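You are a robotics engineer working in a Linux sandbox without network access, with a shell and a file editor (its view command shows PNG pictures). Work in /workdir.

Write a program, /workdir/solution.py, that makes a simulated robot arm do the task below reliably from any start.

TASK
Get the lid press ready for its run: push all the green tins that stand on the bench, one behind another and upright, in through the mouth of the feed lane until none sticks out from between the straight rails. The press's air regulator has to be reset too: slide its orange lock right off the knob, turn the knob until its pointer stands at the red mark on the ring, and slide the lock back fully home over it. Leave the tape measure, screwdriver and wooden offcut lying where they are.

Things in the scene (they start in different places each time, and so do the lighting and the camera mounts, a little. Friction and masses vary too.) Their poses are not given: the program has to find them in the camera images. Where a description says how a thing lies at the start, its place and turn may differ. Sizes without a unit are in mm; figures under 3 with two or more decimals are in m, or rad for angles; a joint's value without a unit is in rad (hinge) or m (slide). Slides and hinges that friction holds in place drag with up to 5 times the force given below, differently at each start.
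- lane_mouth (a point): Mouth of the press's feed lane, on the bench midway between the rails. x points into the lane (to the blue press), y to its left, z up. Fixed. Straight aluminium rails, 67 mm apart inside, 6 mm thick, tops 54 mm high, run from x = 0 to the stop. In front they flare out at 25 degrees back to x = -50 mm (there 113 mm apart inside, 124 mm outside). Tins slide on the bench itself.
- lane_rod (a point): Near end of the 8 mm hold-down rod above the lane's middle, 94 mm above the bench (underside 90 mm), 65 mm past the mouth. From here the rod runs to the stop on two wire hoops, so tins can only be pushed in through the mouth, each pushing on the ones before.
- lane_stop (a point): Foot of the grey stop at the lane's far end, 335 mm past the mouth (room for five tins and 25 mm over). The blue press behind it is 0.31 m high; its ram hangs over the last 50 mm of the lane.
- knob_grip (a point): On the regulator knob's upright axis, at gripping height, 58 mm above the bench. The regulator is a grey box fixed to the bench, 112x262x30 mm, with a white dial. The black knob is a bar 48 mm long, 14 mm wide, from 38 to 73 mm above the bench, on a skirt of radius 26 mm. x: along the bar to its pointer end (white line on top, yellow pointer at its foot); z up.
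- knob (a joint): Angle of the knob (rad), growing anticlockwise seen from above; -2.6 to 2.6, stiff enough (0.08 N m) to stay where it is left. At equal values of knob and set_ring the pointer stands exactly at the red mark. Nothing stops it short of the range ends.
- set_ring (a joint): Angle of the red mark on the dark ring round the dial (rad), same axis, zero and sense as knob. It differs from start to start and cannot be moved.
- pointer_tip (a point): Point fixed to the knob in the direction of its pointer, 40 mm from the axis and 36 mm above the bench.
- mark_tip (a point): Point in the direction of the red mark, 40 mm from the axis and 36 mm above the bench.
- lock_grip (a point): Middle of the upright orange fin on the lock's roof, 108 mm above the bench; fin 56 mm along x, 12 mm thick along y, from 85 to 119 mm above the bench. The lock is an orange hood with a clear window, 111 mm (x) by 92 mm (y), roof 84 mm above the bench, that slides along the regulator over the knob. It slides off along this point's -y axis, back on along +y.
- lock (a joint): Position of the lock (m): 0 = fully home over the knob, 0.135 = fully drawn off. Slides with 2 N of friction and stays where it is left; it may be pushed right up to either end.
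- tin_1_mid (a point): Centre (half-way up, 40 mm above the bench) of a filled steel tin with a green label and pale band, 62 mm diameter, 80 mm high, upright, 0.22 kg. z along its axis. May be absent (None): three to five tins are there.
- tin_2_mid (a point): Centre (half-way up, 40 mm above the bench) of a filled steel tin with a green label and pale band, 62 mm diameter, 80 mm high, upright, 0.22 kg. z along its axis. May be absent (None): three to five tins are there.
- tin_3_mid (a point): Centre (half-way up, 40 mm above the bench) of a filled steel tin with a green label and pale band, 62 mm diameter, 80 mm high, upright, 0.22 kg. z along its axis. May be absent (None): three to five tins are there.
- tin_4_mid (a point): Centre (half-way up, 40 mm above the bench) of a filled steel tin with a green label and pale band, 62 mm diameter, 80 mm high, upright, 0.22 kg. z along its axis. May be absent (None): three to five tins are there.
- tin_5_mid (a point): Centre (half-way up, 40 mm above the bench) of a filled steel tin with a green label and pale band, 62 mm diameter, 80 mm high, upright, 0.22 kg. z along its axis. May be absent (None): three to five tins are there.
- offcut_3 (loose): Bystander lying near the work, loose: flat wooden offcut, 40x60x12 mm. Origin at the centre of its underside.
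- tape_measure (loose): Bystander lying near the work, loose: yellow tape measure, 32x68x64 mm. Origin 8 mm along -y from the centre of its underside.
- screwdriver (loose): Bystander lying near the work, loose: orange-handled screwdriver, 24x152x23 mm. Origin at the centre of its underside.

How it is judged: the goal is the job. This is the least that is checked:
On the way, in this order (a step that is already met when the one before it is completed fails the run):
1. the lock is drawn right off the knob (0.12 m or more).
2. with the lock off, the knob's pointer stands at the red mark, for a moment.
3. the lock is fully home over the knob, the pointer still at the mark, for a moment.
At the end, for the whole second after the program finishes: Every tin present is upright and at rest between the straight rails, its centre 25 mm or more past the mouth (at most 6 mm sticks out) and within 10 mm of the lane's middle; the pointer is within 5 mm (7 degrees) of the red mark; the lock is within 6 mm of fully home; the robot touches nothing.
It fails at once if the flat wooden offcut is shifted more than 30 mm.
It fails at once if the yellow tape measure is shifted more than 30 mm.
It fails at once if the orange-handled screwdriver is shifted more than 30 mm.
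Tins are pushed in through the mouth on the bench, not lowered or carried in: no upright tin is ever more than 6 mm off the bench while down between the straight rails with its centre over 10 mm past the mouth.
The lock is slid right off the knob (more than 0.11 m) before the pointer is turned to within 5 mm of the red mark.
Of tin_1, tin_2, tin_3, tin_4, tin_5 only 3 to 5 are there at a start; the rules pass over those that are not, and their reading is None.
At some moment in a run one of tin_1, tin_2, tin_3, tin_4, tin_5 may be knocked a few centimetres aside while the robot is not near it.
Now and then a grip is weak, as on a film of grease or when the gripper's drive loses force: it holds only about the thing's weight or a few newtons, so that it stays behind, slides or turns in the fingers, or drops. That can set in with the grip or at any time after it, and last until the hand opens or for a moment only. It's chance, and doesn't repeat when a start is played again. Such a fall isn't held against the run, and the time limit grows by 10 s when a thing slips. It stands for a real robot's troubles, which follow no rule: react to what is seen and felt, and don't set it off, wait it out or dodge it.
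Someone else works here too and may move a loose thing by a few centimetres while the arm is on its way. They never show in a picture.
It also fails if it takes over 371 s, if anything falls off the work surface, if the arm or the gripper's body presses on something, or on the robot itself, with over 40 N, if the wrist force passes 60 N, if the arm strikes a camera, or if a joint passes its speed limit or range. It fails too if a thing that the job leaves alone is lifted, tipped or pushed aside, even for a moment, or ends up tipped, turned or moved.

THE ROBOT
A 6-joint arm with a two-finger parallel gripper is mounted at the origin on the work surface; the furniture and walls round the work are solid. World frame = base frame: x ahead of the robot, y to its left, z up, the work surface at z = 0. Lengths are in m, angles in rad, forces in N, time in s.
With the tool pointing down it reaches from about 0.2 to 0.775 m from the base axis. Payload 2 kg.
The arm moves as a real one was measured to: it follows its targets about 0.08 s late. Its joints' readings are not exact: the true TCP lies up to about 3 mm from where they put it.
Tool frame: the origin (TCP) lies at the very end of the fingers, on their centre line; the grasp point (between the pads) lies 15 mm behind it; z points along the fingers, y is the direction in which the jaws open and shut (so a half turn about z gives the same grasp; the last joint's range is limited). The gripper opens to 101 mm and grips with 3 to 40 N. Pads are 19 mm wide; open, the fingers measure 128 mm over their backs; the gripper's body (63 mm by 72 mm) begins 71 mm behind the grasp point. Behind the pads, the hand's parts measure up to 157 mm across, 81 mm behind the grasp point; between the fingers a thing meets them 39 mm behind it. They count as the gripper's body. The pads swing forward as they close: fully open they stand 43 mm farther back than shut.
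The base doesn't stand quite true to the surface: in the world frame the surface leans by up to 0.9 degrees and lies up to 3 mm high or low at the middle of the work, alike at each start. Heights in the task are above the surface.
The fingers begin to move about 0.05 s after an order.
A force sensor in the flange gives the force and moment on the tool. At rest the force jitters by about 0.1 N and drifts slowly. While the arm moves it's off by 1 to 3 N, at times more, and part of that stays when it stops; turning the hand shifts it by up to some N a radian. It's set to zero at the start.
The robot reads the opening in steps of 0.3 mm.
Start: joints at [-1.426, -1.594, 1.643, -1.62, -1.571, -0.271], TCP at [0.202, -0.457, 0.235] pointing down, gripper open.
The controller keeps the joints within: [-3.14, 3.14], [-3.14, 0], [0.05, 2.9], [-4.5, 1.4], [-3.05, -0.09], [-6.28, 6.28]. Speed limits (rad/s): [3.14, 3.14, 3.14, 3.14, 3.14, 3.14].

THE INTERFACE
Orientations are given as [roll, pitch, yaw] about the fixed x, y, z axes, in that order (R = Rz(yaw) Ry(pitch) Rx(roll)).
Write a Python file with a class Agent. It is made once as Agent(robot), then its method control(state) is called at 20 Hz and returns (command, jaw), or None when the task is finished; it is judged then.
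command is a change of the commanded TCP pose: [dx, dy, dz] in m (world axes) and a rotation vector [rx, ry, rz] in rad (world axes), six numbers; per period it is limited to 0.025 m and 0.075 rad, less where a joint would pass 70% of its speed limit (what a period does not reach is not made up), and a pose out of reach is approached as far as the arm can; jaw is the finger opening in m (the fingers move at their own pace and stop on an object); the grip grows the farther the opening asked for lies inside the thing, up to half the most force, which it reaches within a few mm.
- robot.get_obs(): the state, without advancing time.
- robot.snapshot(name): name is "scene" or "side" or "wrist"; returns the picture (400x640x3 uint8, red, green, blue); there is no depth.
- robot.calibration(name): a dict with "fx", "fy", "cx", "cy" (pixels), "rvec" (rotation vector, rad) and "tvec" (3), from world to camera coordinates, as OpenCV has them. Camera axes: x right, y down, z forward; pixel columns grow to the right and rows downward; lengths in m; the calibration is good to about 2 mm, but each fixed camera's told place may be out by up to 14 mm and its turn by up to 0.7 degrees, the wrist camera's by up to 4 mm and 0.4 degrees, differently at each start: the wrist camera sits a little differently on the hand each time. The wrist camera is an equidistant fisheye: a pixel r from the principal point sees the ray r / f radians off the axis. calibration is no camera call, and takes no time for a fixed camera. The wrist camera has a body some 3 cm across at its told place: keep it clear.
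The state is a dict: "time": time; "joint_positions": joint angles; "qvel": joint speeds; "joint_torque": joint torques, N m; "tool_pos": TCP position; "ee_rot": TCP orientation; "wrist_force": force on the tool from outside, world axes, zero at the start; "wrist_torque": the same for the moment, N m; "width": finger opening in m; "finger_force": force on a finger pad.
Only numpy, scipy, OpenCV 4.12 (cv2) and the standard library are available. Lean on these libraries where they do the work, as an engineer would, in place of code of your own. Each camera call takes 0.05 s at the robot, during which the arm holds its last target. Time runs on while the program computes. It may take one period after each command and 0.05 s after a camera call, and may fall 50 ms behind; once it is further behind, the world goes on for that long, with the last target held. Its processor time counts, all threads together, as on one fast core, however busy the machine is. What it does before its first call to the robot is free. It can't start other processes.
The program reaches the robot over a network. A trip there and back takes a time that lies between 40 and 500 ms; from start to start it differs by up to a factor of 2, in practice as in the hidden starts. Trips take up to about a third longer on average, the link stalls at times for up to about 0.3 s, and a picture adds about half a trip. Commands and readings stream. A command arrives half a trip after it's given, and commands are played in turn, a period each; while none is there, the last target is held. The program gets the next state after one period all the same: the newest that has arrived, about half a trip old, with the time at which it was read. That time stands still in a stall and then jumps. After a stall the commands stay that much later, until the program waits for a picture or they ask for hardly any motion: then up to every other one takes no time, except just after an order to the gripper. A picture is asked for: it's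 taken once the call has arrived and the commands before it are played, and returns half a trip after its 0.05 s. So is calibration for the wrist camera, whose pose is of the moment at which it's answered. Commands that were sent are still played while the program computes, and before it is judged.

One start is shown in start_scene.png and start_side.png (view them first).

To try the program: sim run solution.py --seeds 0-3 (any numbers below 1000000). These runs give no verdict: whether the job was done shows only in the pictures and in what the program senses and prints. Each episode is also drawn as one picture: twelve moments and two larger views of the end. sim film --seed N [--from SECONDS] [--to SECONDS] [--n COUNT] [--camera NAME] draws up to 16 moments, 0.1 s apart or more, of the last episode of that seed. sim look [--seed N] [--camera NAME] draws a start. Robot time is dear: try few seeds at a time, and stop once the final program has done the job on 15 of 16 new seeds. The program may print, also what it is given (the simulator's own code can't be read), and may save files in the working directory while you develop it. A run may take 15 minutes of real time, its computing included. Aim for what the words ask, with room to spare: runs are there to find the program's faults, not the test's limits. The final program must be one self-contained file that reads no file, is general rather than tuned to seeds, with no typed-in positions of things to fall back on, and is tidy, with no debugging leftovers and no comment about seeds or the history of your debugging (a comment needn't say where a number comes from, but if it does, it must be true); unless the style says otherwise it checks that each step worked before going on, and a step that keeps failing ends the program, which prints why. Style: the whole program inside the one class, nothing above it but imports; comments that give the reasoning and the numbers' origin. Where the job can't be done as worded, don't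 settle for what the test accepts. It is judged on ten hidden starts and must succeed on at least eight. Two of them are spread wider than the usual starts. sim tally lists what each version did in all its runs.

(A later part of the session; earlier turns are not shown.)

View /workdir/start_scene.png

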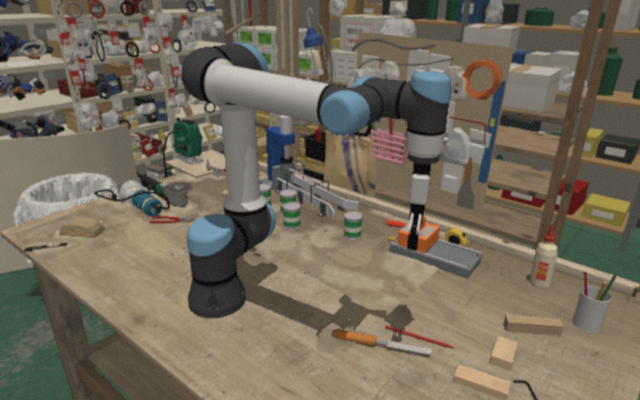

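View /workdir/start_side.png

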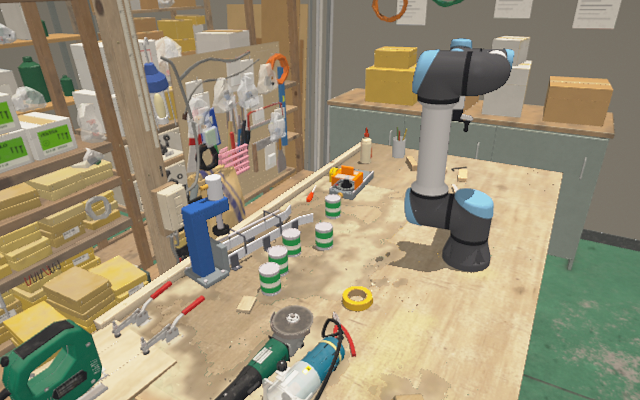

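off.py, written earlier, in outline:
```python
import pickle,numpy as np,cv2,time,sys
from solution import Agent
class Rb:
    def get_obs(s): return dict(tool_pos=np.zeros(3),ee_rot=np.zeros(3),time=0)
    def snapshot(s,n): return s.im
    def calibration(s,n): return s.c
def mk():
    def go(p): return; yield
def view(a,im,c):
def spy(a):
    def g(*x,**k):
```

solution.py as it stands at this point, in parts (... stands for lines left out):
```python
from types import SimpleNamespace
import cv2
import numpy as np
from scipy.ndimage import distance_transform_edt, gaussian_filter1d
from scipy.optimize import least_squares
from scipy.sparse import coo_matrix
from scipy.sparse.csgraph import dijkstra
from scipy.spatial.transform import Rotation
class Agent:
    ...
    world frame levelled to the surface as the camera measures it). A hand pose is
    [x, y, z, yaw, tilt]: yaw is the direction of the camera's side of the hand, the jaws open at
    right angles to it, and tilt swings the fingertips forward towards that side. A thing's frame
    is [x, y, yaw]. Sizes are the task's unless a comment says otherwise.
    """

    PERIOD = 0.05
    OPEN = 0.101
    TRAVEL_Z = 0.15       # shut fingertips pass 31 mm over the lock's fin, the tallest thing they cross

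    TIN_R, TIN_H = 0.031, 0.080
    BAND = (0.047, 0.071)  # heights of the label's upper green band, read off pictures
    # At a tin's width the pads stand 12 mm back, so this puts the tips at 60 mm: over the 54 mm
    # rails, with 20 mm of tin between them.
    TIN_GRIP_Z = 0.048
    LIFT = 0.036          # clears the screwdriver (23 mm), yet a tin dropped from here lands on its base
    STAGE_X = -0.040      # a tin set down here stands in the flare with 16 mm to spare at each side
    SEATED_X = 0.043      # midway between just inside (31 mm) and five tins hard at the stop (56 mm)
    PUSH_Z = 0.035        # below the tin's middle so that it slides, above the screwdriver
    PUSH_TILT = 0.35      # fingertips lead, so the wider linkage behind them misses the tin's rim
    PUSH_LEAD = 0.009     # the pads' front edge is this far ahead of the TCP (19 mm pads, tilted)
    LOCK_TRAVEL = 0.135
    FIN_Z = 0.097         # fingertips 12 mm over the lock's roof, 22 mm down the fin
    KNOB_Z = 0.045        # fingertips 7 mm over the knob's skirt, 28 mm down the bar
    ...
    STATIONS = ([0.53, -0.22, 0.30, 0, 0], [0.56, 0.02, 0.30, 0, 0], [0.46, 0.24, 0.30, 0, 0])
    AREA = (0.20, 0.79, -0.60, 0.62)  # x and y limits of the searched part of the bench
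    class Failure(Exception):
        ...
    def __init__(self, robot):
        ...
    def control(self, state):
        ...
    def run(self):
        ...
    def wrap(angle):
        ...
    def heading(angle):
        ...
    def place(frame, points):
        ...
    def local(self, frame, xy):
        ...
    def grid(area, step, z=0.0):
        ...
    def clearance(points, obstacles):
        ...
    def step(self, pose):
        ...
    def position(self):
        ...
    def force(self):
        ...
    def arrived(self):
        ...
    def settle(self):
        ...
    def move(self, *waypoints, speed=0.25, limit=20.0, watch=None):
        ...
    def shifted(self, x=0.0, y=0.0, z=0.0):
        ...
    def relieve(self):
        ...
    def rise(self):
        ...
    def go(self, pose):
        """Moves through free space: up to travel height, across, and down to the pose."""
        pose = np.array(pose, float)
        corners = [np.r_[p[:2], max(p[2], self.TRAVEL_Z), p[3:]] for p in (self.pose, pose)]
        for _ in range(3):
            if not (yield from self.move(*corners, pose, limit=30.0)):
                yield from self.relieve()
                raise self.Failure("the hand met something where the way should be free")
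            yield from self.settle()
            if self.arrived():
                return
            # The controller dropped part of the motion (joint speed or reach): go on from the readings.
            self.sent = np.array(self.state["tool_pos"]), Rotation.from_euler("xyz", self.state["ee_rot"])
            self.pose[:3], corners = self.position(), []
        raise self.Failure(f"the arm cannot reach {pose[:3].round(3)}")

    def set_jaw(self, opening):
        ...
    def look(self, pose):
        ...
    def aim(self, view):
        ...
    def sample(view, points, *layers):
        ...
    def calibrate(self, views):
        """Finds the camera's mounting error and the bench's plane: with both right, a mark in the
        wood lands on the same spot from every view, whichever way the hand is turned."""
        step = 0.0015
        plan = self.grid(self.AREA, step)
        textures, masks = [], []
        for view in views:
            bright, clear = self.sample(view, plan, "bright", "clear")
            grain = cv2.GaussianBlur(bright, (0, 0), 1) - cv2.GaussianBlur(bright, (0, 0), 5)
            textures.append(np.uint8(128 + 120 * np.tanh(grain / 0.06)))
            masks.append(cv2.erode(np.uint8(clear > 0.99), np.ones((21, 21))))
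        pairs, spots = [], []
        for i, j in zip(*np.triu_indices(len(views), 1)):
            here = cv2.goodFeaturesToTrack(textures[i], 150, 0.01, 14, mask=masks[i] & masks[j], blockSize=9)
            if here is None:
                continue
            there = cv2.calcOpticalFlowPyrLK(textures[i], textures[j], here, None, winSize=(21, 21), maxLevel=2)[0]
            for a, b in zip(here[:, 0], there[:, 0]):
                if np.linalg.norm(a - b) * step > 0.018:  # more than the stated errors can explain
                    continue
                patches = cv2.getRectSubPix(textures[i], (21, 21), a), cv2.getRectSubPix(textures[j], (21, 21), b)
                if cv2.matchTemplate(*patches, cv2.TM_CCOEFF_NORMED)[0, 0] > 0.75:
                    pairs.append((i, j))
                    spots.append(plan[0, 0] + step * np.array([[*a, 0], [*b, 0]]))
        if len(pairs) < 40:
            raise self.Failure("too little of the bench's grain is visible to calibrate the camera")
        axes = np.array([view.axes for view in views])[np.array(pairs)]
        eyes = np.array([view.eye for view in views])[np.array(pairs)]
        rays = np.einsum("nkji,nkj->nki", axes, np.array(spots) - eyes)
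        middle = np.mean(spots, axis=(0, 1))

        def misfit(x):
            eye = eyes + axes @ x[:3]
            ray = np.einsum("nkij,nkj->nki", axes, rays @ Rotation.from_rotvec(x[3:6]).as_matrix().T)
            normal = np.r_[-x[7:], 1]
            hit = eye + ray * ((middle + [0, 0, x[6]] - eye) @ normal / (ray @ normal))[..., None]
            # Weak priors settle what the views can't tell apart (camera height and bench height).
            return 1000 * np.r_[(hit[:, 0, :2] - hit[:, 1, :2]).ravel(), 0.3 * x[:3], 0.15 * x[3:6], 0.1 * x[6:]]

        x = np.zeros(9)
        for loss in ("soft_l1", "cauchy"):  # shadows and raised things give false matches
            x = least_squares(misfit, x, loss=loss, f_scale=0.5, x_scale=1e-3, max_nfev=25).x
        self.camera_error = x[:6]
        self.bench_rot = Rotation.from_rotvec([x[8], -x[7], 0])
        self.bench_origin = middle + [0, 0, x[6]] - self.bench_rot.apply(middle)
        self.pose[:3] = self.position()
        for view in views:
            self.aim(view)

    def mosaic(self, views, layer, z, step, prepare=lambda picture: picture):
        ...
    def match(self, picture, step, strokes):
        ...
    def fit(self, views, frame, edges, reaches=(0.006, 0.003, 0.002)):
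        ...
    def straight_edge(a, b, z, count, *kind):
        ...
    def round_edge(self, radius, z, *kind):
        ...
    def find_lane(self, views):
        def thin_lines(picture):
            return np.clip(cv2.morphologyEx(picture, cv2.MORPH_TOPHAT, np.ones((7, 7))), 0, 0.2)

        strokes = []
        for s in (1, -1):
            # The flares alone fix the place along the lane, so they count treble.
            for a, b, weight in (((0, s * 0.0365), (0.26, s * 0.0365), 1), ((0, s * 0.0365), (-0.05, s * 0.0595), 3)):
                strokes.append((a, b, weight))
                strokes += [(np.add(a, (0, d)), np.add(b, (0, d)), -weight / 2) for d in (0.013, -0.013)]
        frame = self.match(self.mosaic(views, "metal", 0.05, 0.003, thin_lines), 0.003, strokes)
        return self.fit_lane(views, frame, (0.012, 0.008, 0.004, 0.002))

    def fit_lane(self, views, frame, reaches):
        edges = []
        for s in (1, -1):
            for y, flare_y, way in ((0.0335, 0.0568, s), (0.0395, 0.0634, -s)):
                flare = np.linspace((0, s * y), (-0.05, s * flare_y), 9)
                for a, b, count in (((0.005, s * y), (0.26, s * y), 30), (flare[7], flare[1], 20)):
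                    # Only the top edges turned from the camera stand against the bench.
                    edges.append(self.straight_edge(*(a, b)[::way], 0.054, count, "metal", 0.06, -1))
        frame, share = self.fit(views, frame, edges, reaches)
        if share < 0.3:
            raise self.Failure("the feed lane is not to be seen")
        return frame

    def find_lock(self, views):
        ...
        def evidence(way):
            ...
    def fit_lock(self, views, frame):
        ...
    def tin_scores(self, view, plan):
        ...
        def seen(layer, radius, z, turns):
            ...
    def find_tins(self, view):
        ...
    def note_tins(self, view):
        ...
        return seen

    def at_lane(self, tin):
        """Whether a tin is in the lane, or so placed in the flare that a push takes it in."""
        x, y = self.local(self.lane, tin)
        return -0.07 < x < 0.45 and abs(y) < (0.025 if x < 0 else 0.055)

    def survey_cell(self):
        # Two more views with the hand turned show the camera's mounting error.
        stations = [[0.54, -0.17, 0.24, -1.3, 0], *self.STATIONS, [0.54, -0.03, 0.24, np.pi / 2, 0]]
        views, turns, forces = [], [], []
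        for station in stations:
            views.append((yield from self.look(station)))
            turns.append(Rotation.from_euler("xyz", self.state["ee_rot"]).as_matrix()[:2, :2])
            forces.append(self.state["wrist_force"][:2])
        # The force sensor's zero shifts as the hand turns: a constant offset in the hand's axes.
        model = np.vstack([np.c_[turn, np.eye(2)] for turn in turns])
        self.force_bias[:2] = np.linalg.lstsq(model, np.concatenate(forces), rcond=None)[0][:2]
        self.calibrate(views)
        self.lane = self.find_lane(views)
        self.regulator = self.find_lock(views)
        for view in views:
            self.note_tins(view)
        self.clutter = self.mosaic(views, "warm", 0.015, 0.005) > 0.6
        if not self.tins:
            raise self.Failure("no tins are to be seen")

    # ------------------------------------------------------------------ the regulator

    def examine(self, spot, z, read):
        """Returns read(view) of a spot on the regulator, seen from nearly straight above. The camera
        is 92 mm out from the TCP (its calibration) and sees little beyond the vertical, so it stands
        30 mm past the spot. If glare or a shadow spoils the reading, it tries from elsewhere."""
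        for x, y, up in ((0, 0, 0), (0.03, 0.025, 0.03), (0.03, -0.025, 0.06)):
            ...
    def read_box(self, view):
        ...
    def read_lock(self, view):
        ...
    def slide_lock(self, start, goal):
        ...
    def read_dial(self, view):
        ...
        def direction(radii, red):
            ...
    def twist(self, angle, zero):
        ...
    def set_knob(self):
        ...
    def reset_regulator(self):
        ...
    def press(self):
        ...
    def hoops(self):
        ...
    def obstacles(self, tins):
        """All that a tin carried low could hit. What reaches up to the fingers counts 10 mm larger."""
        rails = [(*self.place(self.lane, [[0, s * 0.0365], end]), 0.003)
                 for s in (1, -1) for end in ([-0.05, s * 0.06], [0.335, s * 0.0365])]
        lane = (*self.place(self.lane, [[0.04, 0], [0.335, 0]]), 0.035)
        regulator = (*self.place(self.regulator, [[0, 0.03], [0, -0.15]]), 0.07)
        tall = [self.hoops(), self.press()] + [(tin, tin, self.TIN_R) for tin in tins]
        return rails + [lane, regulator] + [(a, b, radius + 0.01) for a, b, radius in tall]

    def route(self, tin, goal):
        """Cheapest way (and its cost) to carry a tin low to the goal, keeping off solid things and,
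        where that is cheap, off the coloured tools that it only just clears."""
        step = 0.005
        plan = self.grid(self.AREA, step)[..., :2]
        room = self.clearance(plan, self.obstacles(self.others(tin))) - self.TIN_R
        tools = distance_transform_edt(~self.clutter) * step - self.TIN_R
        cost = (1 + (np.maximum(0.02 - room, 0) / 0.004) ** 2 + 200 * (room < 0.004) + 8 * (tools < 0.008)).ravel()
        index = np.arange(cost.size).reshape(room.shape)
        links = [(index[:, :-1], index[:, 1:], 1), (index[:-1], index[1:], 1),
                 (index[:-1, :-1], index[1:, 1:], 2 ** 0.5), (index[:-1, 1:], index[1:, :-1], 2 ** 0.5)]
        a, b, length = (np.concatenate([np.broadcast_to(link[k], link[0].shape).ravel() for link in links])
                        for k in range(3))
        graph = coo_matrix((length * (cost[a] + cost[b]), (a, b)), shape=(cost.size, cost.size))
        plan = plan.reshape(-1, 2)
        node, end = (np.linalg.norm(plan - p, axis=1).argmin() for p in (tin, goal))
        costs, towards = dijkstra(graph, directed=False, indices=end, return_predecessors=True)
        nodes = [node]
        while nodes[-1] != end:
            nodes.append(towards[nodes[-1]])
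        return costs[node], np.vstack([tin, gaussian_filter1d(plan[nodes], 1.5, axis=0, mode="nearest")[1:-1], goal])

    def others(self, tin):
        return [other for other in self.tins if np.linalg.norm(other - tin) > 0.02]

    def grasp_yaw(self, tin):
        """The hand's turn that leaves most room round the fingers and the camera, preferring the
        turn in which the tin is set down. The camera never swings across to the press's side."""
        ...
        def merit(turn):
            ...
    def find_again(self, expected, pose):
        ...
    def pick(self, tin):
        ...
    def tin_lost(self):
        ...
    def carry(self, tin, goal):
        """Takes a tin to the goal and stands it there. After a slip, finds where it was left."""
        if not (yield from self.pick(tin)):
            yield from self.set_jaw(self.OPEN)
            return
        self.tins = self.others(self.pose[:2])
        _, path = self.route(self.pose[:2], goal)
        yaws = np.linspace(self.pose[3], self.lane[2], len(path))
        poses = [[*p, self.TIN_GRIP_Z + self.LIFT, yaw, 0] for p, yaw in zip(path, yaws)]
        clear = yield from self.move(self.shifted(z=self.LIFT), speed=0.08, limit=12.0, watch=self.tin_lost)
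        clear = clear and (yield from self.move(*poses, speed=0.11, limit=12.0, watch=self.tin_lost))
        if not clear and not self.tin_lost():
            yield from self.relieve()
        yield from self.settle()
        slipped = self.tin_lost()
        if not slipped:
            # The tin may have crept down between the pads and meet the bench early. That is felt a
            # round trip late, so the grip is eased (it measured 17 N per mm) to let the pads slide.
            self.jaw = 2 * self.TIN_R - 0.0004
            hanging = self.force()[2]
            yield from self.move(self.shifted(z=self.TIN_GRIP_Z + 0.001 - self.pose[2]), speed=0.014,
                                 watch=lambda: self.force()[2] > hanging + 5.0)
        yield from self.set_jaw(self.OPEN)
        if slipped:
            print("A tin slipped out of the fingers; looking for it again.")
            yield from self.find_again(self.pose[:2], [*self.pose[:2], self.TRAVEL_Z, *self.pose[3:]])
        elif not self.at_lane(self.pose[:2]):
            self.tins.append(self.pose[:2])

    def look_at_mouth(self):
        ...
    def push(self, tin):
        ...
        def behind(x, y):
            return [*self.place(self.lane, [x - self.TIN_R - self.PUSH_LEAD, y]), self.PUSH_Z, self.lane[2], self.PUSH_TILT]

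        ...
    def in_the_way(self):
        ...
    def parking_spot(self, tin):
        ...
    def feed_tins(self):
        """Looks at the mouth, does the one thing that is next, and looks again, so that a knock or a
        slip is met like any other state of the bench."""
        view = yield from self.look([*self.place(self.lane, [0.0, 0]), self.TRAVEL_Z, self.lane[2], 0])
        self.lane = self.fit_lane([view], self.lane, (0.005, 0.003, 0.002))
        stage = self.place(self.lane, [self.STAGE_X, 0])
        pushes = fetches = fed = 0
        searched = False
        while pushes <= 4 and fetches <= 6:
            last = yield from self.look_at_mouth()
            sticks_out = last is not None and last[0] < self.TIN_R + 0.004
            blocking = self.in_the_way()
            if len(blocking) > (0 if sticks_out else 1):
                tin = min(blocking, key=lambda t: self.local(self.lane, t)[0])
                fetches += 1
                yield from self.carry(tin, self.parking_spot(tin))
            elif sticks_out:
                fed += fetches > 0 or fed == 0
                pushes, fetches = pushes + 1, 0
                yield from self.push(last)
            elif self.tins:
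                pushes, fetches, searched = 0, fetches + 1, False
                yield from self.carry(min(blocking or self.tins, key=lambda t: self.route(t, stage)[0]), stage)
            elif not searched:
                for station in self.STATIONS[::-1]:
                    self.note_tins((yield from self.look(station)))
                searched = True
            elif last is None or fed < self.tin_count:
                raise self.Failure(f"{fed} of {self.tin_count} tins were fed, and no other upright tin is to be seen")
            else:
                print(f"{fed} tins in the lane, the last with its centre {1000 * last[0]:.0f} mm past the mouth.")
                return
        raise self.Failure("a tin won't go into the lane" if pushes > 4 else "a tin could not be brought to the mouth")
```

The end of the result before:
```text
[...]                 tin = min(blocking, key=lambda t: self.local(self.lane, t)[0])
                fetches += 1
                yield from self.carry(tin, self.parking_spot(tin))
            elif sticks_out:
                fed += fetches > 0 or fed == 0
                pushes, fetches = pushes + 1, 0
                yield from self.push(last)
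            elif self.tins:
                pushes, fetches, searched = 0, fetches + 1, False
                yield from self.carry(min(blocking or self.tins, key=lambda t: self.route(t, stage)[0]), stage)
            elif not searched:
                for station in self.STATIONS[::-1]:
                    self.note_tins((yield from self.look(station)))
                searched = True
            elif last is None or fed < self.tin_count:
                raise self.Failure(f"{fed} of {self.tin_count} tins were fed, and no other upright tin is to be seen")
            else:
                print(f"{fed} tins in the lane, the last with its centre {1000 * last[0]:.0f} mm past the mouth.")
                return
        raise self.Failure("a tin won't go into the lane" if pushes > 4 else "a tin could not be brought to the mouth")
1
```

```bash
cd /workdir; python3 - <<'E'
t=open('solution.py').read()
def rep(a,b):
    global t
    assert t.count(a)==1,(t.count(a),a)
    t=t.replace(a,b)
def between(a,b,new):
    global t
    i=t.index(a); j=t.index(b,i); t=t[:i]+new+t[j:]
rep('''for p in (self.pose, pose)]
''','''for p in (self.pose, pose)]
        if np.allclose(pose, self.pose):
            corners = []
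''')
between("        self.camera_error = x[:6]","        self.pose[:3] = self.position()\n        for view",'''        lean = Rotation.from_rotvec([x[8], -x[7], 0])
        self.camera_error += x[:6]
        self.bench_origin += self.bench_rot.apply(middle + [0, 0, x[6]] - lean.apply(middle))
        self.bench_rot *= lean
''')
between("    def survey_cell(self):","    # ------------------------------------------------------------------ the regulator",'''    def survey(self, shift):
        """Calibrates, then finds the lane, the lock, the tins and the tools."""
        # Two more views with the hand turned show the camera's mounting error.
        stations = [[0.54, -0.17, 0.24, -1.3, 0], *self.STATIONS, [0.54, -0.03, 0.24, np.pi / 2, 0]]
        views, turns, forces = [], [], []
        for station in stations:
            views.append((yield from self.look(np.add(station, [*shift, 0, 0]))))
            turns.append(Rotation.from_euler("xyz", self.state["ee_rot"]).as_matrix()[:2, :2])
            forces.append(self.state["wrist_force"][:2])
        # The force sensor's zero shifts as the hand turns: a constant offset in the hand's axes.
        model = np.vstack([np.c_[turn, np.eye(2)] for turn in turns])
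        self.force_bias[:2] = np.linalg.lstsq(model, np.concatenate(forces), rcond=None)[0][:2]
        self.calibrate(views)
        # The stations may see only the near rail well, so the lane is sought again with a view from above it.
        lane = self.find_lane(views)
        views.append((yield from self.look([*lane[:2], 0.2, lane[2], 0])))
        self.lane = self.find_lane(views)
        self.regulator = self.find_lock(views)
        self.clutter = self.mosaic(views, "warm", 0.015, 0.005) > 0.6
        for view in views:
            self.note_tins(view)
        if not self.tins:
            raise self.Failure("no tins are to be seen")

    def survey_cell(self):
        """Surveys, and if something isn't found, does so again from other places."""
        for shift in ((0, 0, 0), (0.04, -0.05, 0.05), (-0.04, 0.04, 0.05)):
            try:
                return (yield from self.survey(shift))
            except self.Failure as why:
                failure = why
        raise failure

''')
between("        view = yield from self.look([*self.place(self.lane, [0.0, 0])","        stage = self.place","")
rep("def fit_lane(self, views, frame, reaches):","def fit_lane(self, views, frame):")
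rep("self.fit_lane(views, frame, (0.012, 0.008, 0.004, 0.002))","self.fit_lane(views, frame)")
rep("self.fit(views, frame, edges, reaches)","self.fit(views, frame, edges, (0.012, 0.008, 0.004, 0.002))")
rep('''            return [*self.place(self.lane, [x - self.TIN_R - self.PUSH_LEAD, y]), self.PUSH_Z, self.lane[2], self.PUSH_TILT]''','''            tip = self.place(self.lane, [x - self.TIN_R - self.PUSH_LEAD, y])
            return [*tip, self.PUSH_Z, self.lane[2], self.PUSH_TILT]''')
rep("At a tin's width the pads stand 12 mm back, so this puts the tips at 60 mm: over the 54 mm\n    # rails, with 20 mm of tin between them.","At a tin's width the pads stand 12 mm back (seen in the wrist camera), so this puts the tips at\n    # 60 mm: over the 54 mm rails, with 20 mm of tin between them.")
open('solution.py','w').write(t)
E
awk 'length>120' solution.py | wc -l; sim run solution.py --seeds 200-203
```

```text
0
seed 200: ran (230.81 s, 12.53 s of it while the program computed)
  peaks (forces smoothed over 0.04 s; joint_speed as a share of its limit): {'wrist_N': 24.71, 'joint_speed': 0.46}
  printed:
    Lock at 134.9 mm.
    Pointer 0.4 degrees from the mark.
    Lock at 0.0 mm.
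    A tin slipped out of the fingers; looking for it again.
    5 tins in the lane, the last with its centre 42 mm past the mouth.
seed 201: stopped at 110.47 s: the arm or the gripper's body pressed on something with over 40 N (gripper body/arm wrist3 on scale_post_c2) (110.47 s, 5.75 s of it while the program computed)
  peaks (forces smoothed over 0.04 s; joint_speed as a share of its limit): {'wrist_N': 42.51, 'joint_speed': 0.46}; upsets: ['tin_3 knocked at 10.8 s']
  printed:
    Lock at 135.1 mm.
    Pointer -0.3 degrees from the mark.
    Lock at -0.0 mm.
seed 202: ran (191.99 s, 9.97 s of it while the program computed)
  peaks (forces smoothed over 0.04 s; joint_speed as a share of its limit): {'wrist_N': 26.02, 'joint_speed': 0.46}; upsets: ['tin_1 knocked at 33.7 s']
  printed:
    Lock at 135.1 mm.
    Pointer -0.1 degrees from the mark.
    Lock at 0.2 mm.
    4 tins in the lane, the last with its centre 42 mm past the mouth.
seed 203: ran (206.02 s, 11.21 s of it while the program computed)
  peaks (forces smoothed over 0.04 s; joint_speed as a share of its limit): {'wrist_N': 21.36, 'joint_speed': 0.46}; upsets: ['tin_5 knocked at 14.7 s', 'tin_1 was moved 23 mm at 57.5 s']
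  printed:
    Lock at 135.0 mm.
    Pointer -0.1 degrees from the mark.
    Lock at -0.1 mm.
    5 tins in the lane, the last with its centre 42 mm past the mouth.
seed 200 drawn, picture: /workdir/pics/film_18_200.png
seed 201 drawn, picture: /workdir/pics/film_18_201.png
seed 202 drawn, picture: /workdir/pics/film_18_202.png
seed 203 drawn, picture: /workdir/pics/film_18_203.png
4 run
```

```bash
cd /workdir; sim film --seed 201 --from 105 --to 110.5 --n 9 --camera side; sim film --seed 201 --from 105 --to 110.5 --n 9 --camera wrist; sim tally | tail -8
```

View /workdir/pics/film_18_201.png

```text
picture: /workdir/pics/part_1_201.png
picture: /workdir/pics/part_2_201.png
version 1, ex1.py: 1 runs, on seeds 0; peak wrist force 2 N, highest fall 0 mm, largest shift of a thing to be left alone 1 mm
version 2, ex2.py: 3 runs, on seeds 1,8,14; peak wrist force 2 N, highest fall 0 mm, largest shift of a thing to be left alone 1 mm
version 3, dev.py: 1 runs, on seeds 1; peak wrist force 23 N, highest fall 0 mm, largest shift of a thing to be left alone 1 mm
version 4, dev.py: 1 runs, on seeds 1; peak wrist force 22 N, highest fall 0 mm, largest shift of a thing to be left alone 1 mm
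version 5, dev.py: 3 runs, on seeds 8,22,36; peak wrist force 34 N, highest fall 0 mm, largest shift of a thing to be left alone 1 mm
version 6, dev.py: 4 runs, on seeds 8,36,100-101; peak wrist force 26 N, highest fall 0 mm, largest shift of a thing to be left alone 1 mm
version 7, stage_test.py: 1 runs, on seeds 1; peak wrist force 6 N, highest fall 21 mm, largest shift of a thing to be left alone 1 mm
version 8, solution.py as it stands: 4 runs, on seeds 200-203; peak wrist force 42 N, highest fall 9 mm, largest shift of a thing to be left alone 1 mm
```

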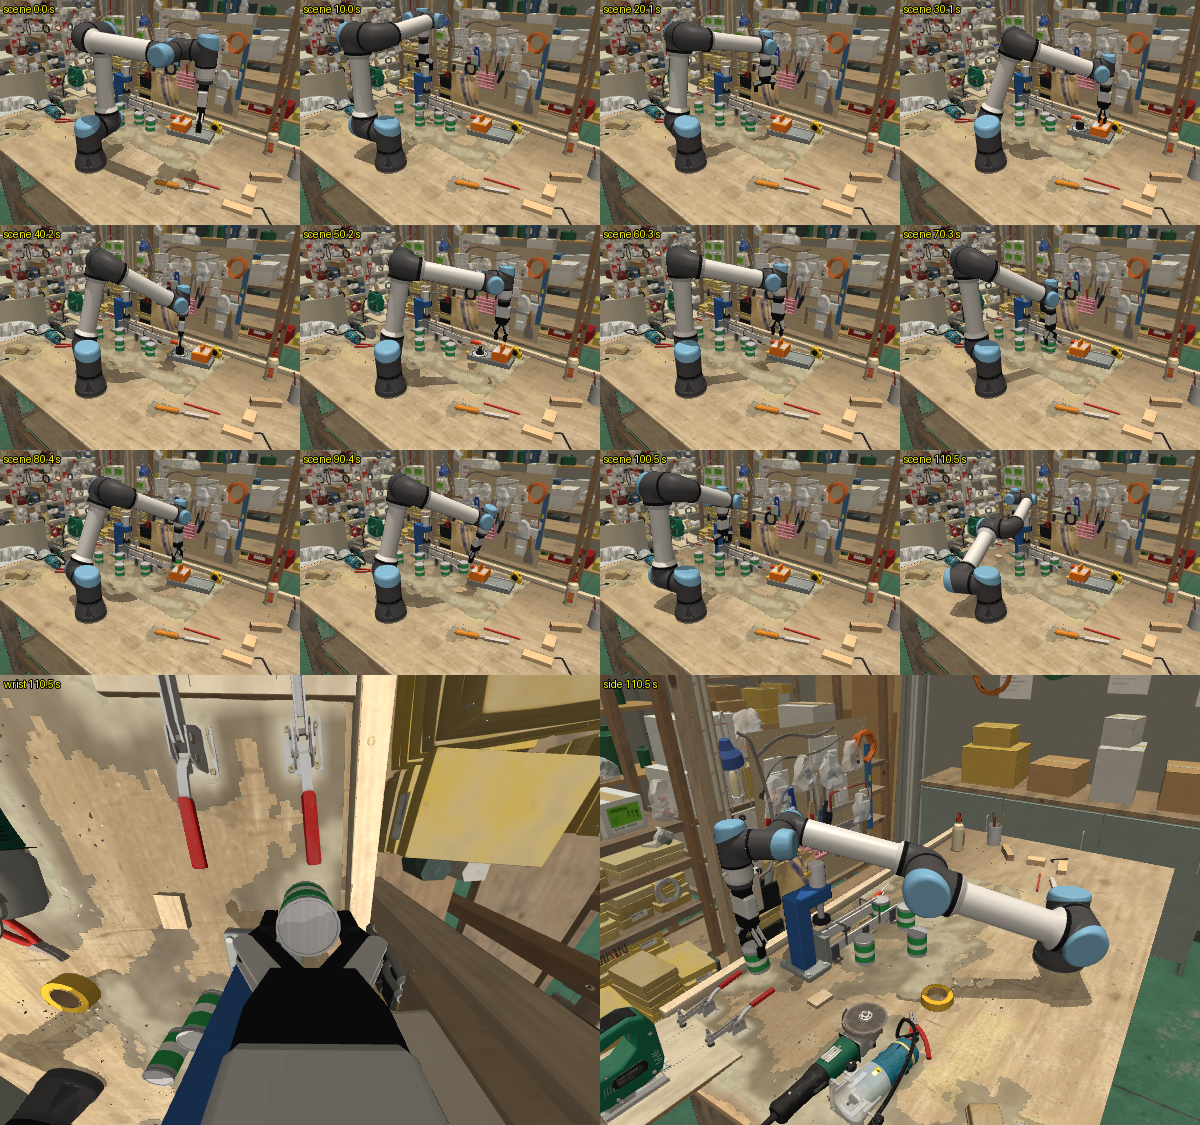

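```bash
cd /workdir; cp solution.py v8.py; python3 - <<'E'
t=open('solution.py').read()
def rep(a,b):
    global t
    assert t.count(a)==1,(t.count(a),a)
    t=t.replace(a,b)
def between(a,b,new):
    global t
    i=t.index(a); j=t.index(b,i); t=t[:i]+new+t[j:]
rep("    STAGE_X =","    HIGH_LIFT = 0.125     # clears the lock's fin (119 mm), for when there is no low way\n    STAGE_X =")
rep("    OPEN = 0.101\n","    OPEN = 0.101\n    REACH = 0.775\n")
rep('''        tall = [self.hoops(), self.press()] +''','''        # There is no way round the back of the press: the arm would have to reach across it.
        behind_press = (*self.place(self.lane, [[0.42, 0], [1.0, 0]]), 0.055)
        tall = [self.hoops(), self.press(), behind_press] +''')
between('''        """Cheapest way (and its cost)''',"        index = np.arange(cost.size)",'''        """Cheapest way to carry a tin low to the goal, keeping off solid things and, where that is
        cheap, off the coloured tools that it only just clears. Returns cost, path and whether it is free."""
        step, ample = 0.005, 0.02
        plan = self.grid(self.AREA, step)[..., :2]
        obstacles = self.obstacles(self.others(tin))
        room = self.clearance(plan, obstacles) - self.TIN_R
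        # A tin that starts close to something may leave straight away from it at no cost.
        lack = ample - (self.clearance(tin, obstacles) - self.TIN_R)
        room += np.maximum(lack - np.linalg.norm(plan - tin, axis=-1), 0)
        tools = distance_transform_edt(~self.clutter) * step - self.TIN_R
        cost = (1 + (np.maximum(ample - room, 0) / 0.004) ** 2 + 200 * (room < 0.004) + 8 * (tools < 0.008)
                + 1e4 * (np.linalg.norm(plan, axis=-1) > self.REACH)).ravel()
''')
between("        return costs[node], np.vstack","    def others",'''        path = np.vstack([tin, gaussian_filter1d(plan[nodes], 1.5, axis=0, mode="nearest")[1:-1], goal])
        return costs[node], path, room.flat[nodes].min() > 0.002

''')
rep("        _, path = self.route(self.pose[:2], goal)\n","        _, path, free = self.route(self.pose[:2], goal)\n        lift = self.LIFT if free else self.HIGH_LIFT\n")
rep("self.TIN_GRIP_Z + self.LIFT, yaw","self.TIN_GRIP_Z + lift, yaw")
rep("self.shifted(z=self.LIFT)","self.shifted(z=lift)")
open('solution.py','w').write(t)
E
cat > plan_test.py <<'E'
import numpy as np,sys,importlib,cv2
from off import Rb
A=importlib.import_module(sys.argv[1]).Agent
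rng=np.random.default_rng(1); bad=0; high=0; N=0; W=[]; pics=[]
for k in range(120):
    a=A(Rb()); a.lane=np.array([rng.uniform(.56,.68),rng.uniform(-.04,.16),np.pi/2+rng.uniform(-.25,.12)])
    a.regulator=np.array([rng.uniform(.46,.6),min(rng.uniform(-.4,-.22),a.lane[1]-.26),rng.uniform(-.45,.45)])
    P=a.grid(a.AREA,.005)[...,:2]; s=np.array([rng.uniform(.67,.73),rng.uniform(-.2,-.13)]); a.clutter=a.clearance(P,[(s,s+[0,.04],.012)])<0
    T=[]; c=rng.uniform(-.1,.35)
    while len(T)<5:
        p=a.place(a.lane,[np.clip(rng.normal(c,.13),-.2,.47),rng.uniform(0,.27)])
        if a.clearance(p,a.obstacles([]))>.028 and not a.at_lane(p) and all(np.linalg.norm(p-q)>.064 for q in T) and np.linalg.norm(p)<.75: T.append(p)
    a.tins=T; stage=a.place(a.lane,[a.STAGE_X,0]); im=np.uint8(a.clearance(P,a.obstacles([]))<0)*120; im=cv2.cvtColor(im,8)
    for t in T: cv2.circle(im,np.int32((t-P[0,0])/.005),6,(0,200,0),-1)
    for it in range(12):
        if not a.tins: break
        b=a.in_the_way()
        if len(b)>1: t=min(b,key=lambda t:a.local(a.lane,t)[0]); g=a.parking_spot(t)
        else: t=min(b or a.tins,key=lambda t:a.route(t,stage)[0]); g=stage
        r=a.route(t,g); path=r[1]; free=r[2] if len(r)>2 else True; o=a.others(t); N+=1; high+=not free
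        L=a.local(a.lane,path); gap=a.clearance(path,[(q,q,.031) for q in o]+a.obstacles([])[:6]).min()-.031
        g0=a.clearance(t,[(q,q,.031) for q in o]+a.obstacles([])[:6])-.031
        far=((L[:,1]<-.03)&(L[:,0]>0)).any() or np.linalg.norm(path,axis=1).max()>.78
        if far or (free and gap<min(g0,.004)-.0015): bad+=1; print(k,it,'far',far,'gap %.4f start %.4f'%(gap,g0))
        cv2.polylines(im,[np.int32((path-P[0,0])/.005)],False,(255,255,255) if free else (0,0,255))
        a.tins=o+([] if g is stage else [g])
    else: print(k,'did not finish')
    pics.append(im[60:])
print(sys.argv[1],'carries',N,'bad',bad,'high',high)
cv2.imwrite('m.png',cv2.resize(np.vstack([np.hstack(pics[i:i+8]) for i in (0,8,16)]),None,fx=2,fy=2))
E
python3 plan_test.py v8 | tail -6 & python3 plan_test.py solution > p.txt; wait; cat p.txt; python3 plan_test.py solution >/dev/null
```

View /workdir/m.png

```text
v8 carries 601 bad 0 high 0
solution carries 601 bad 0 high 0
```

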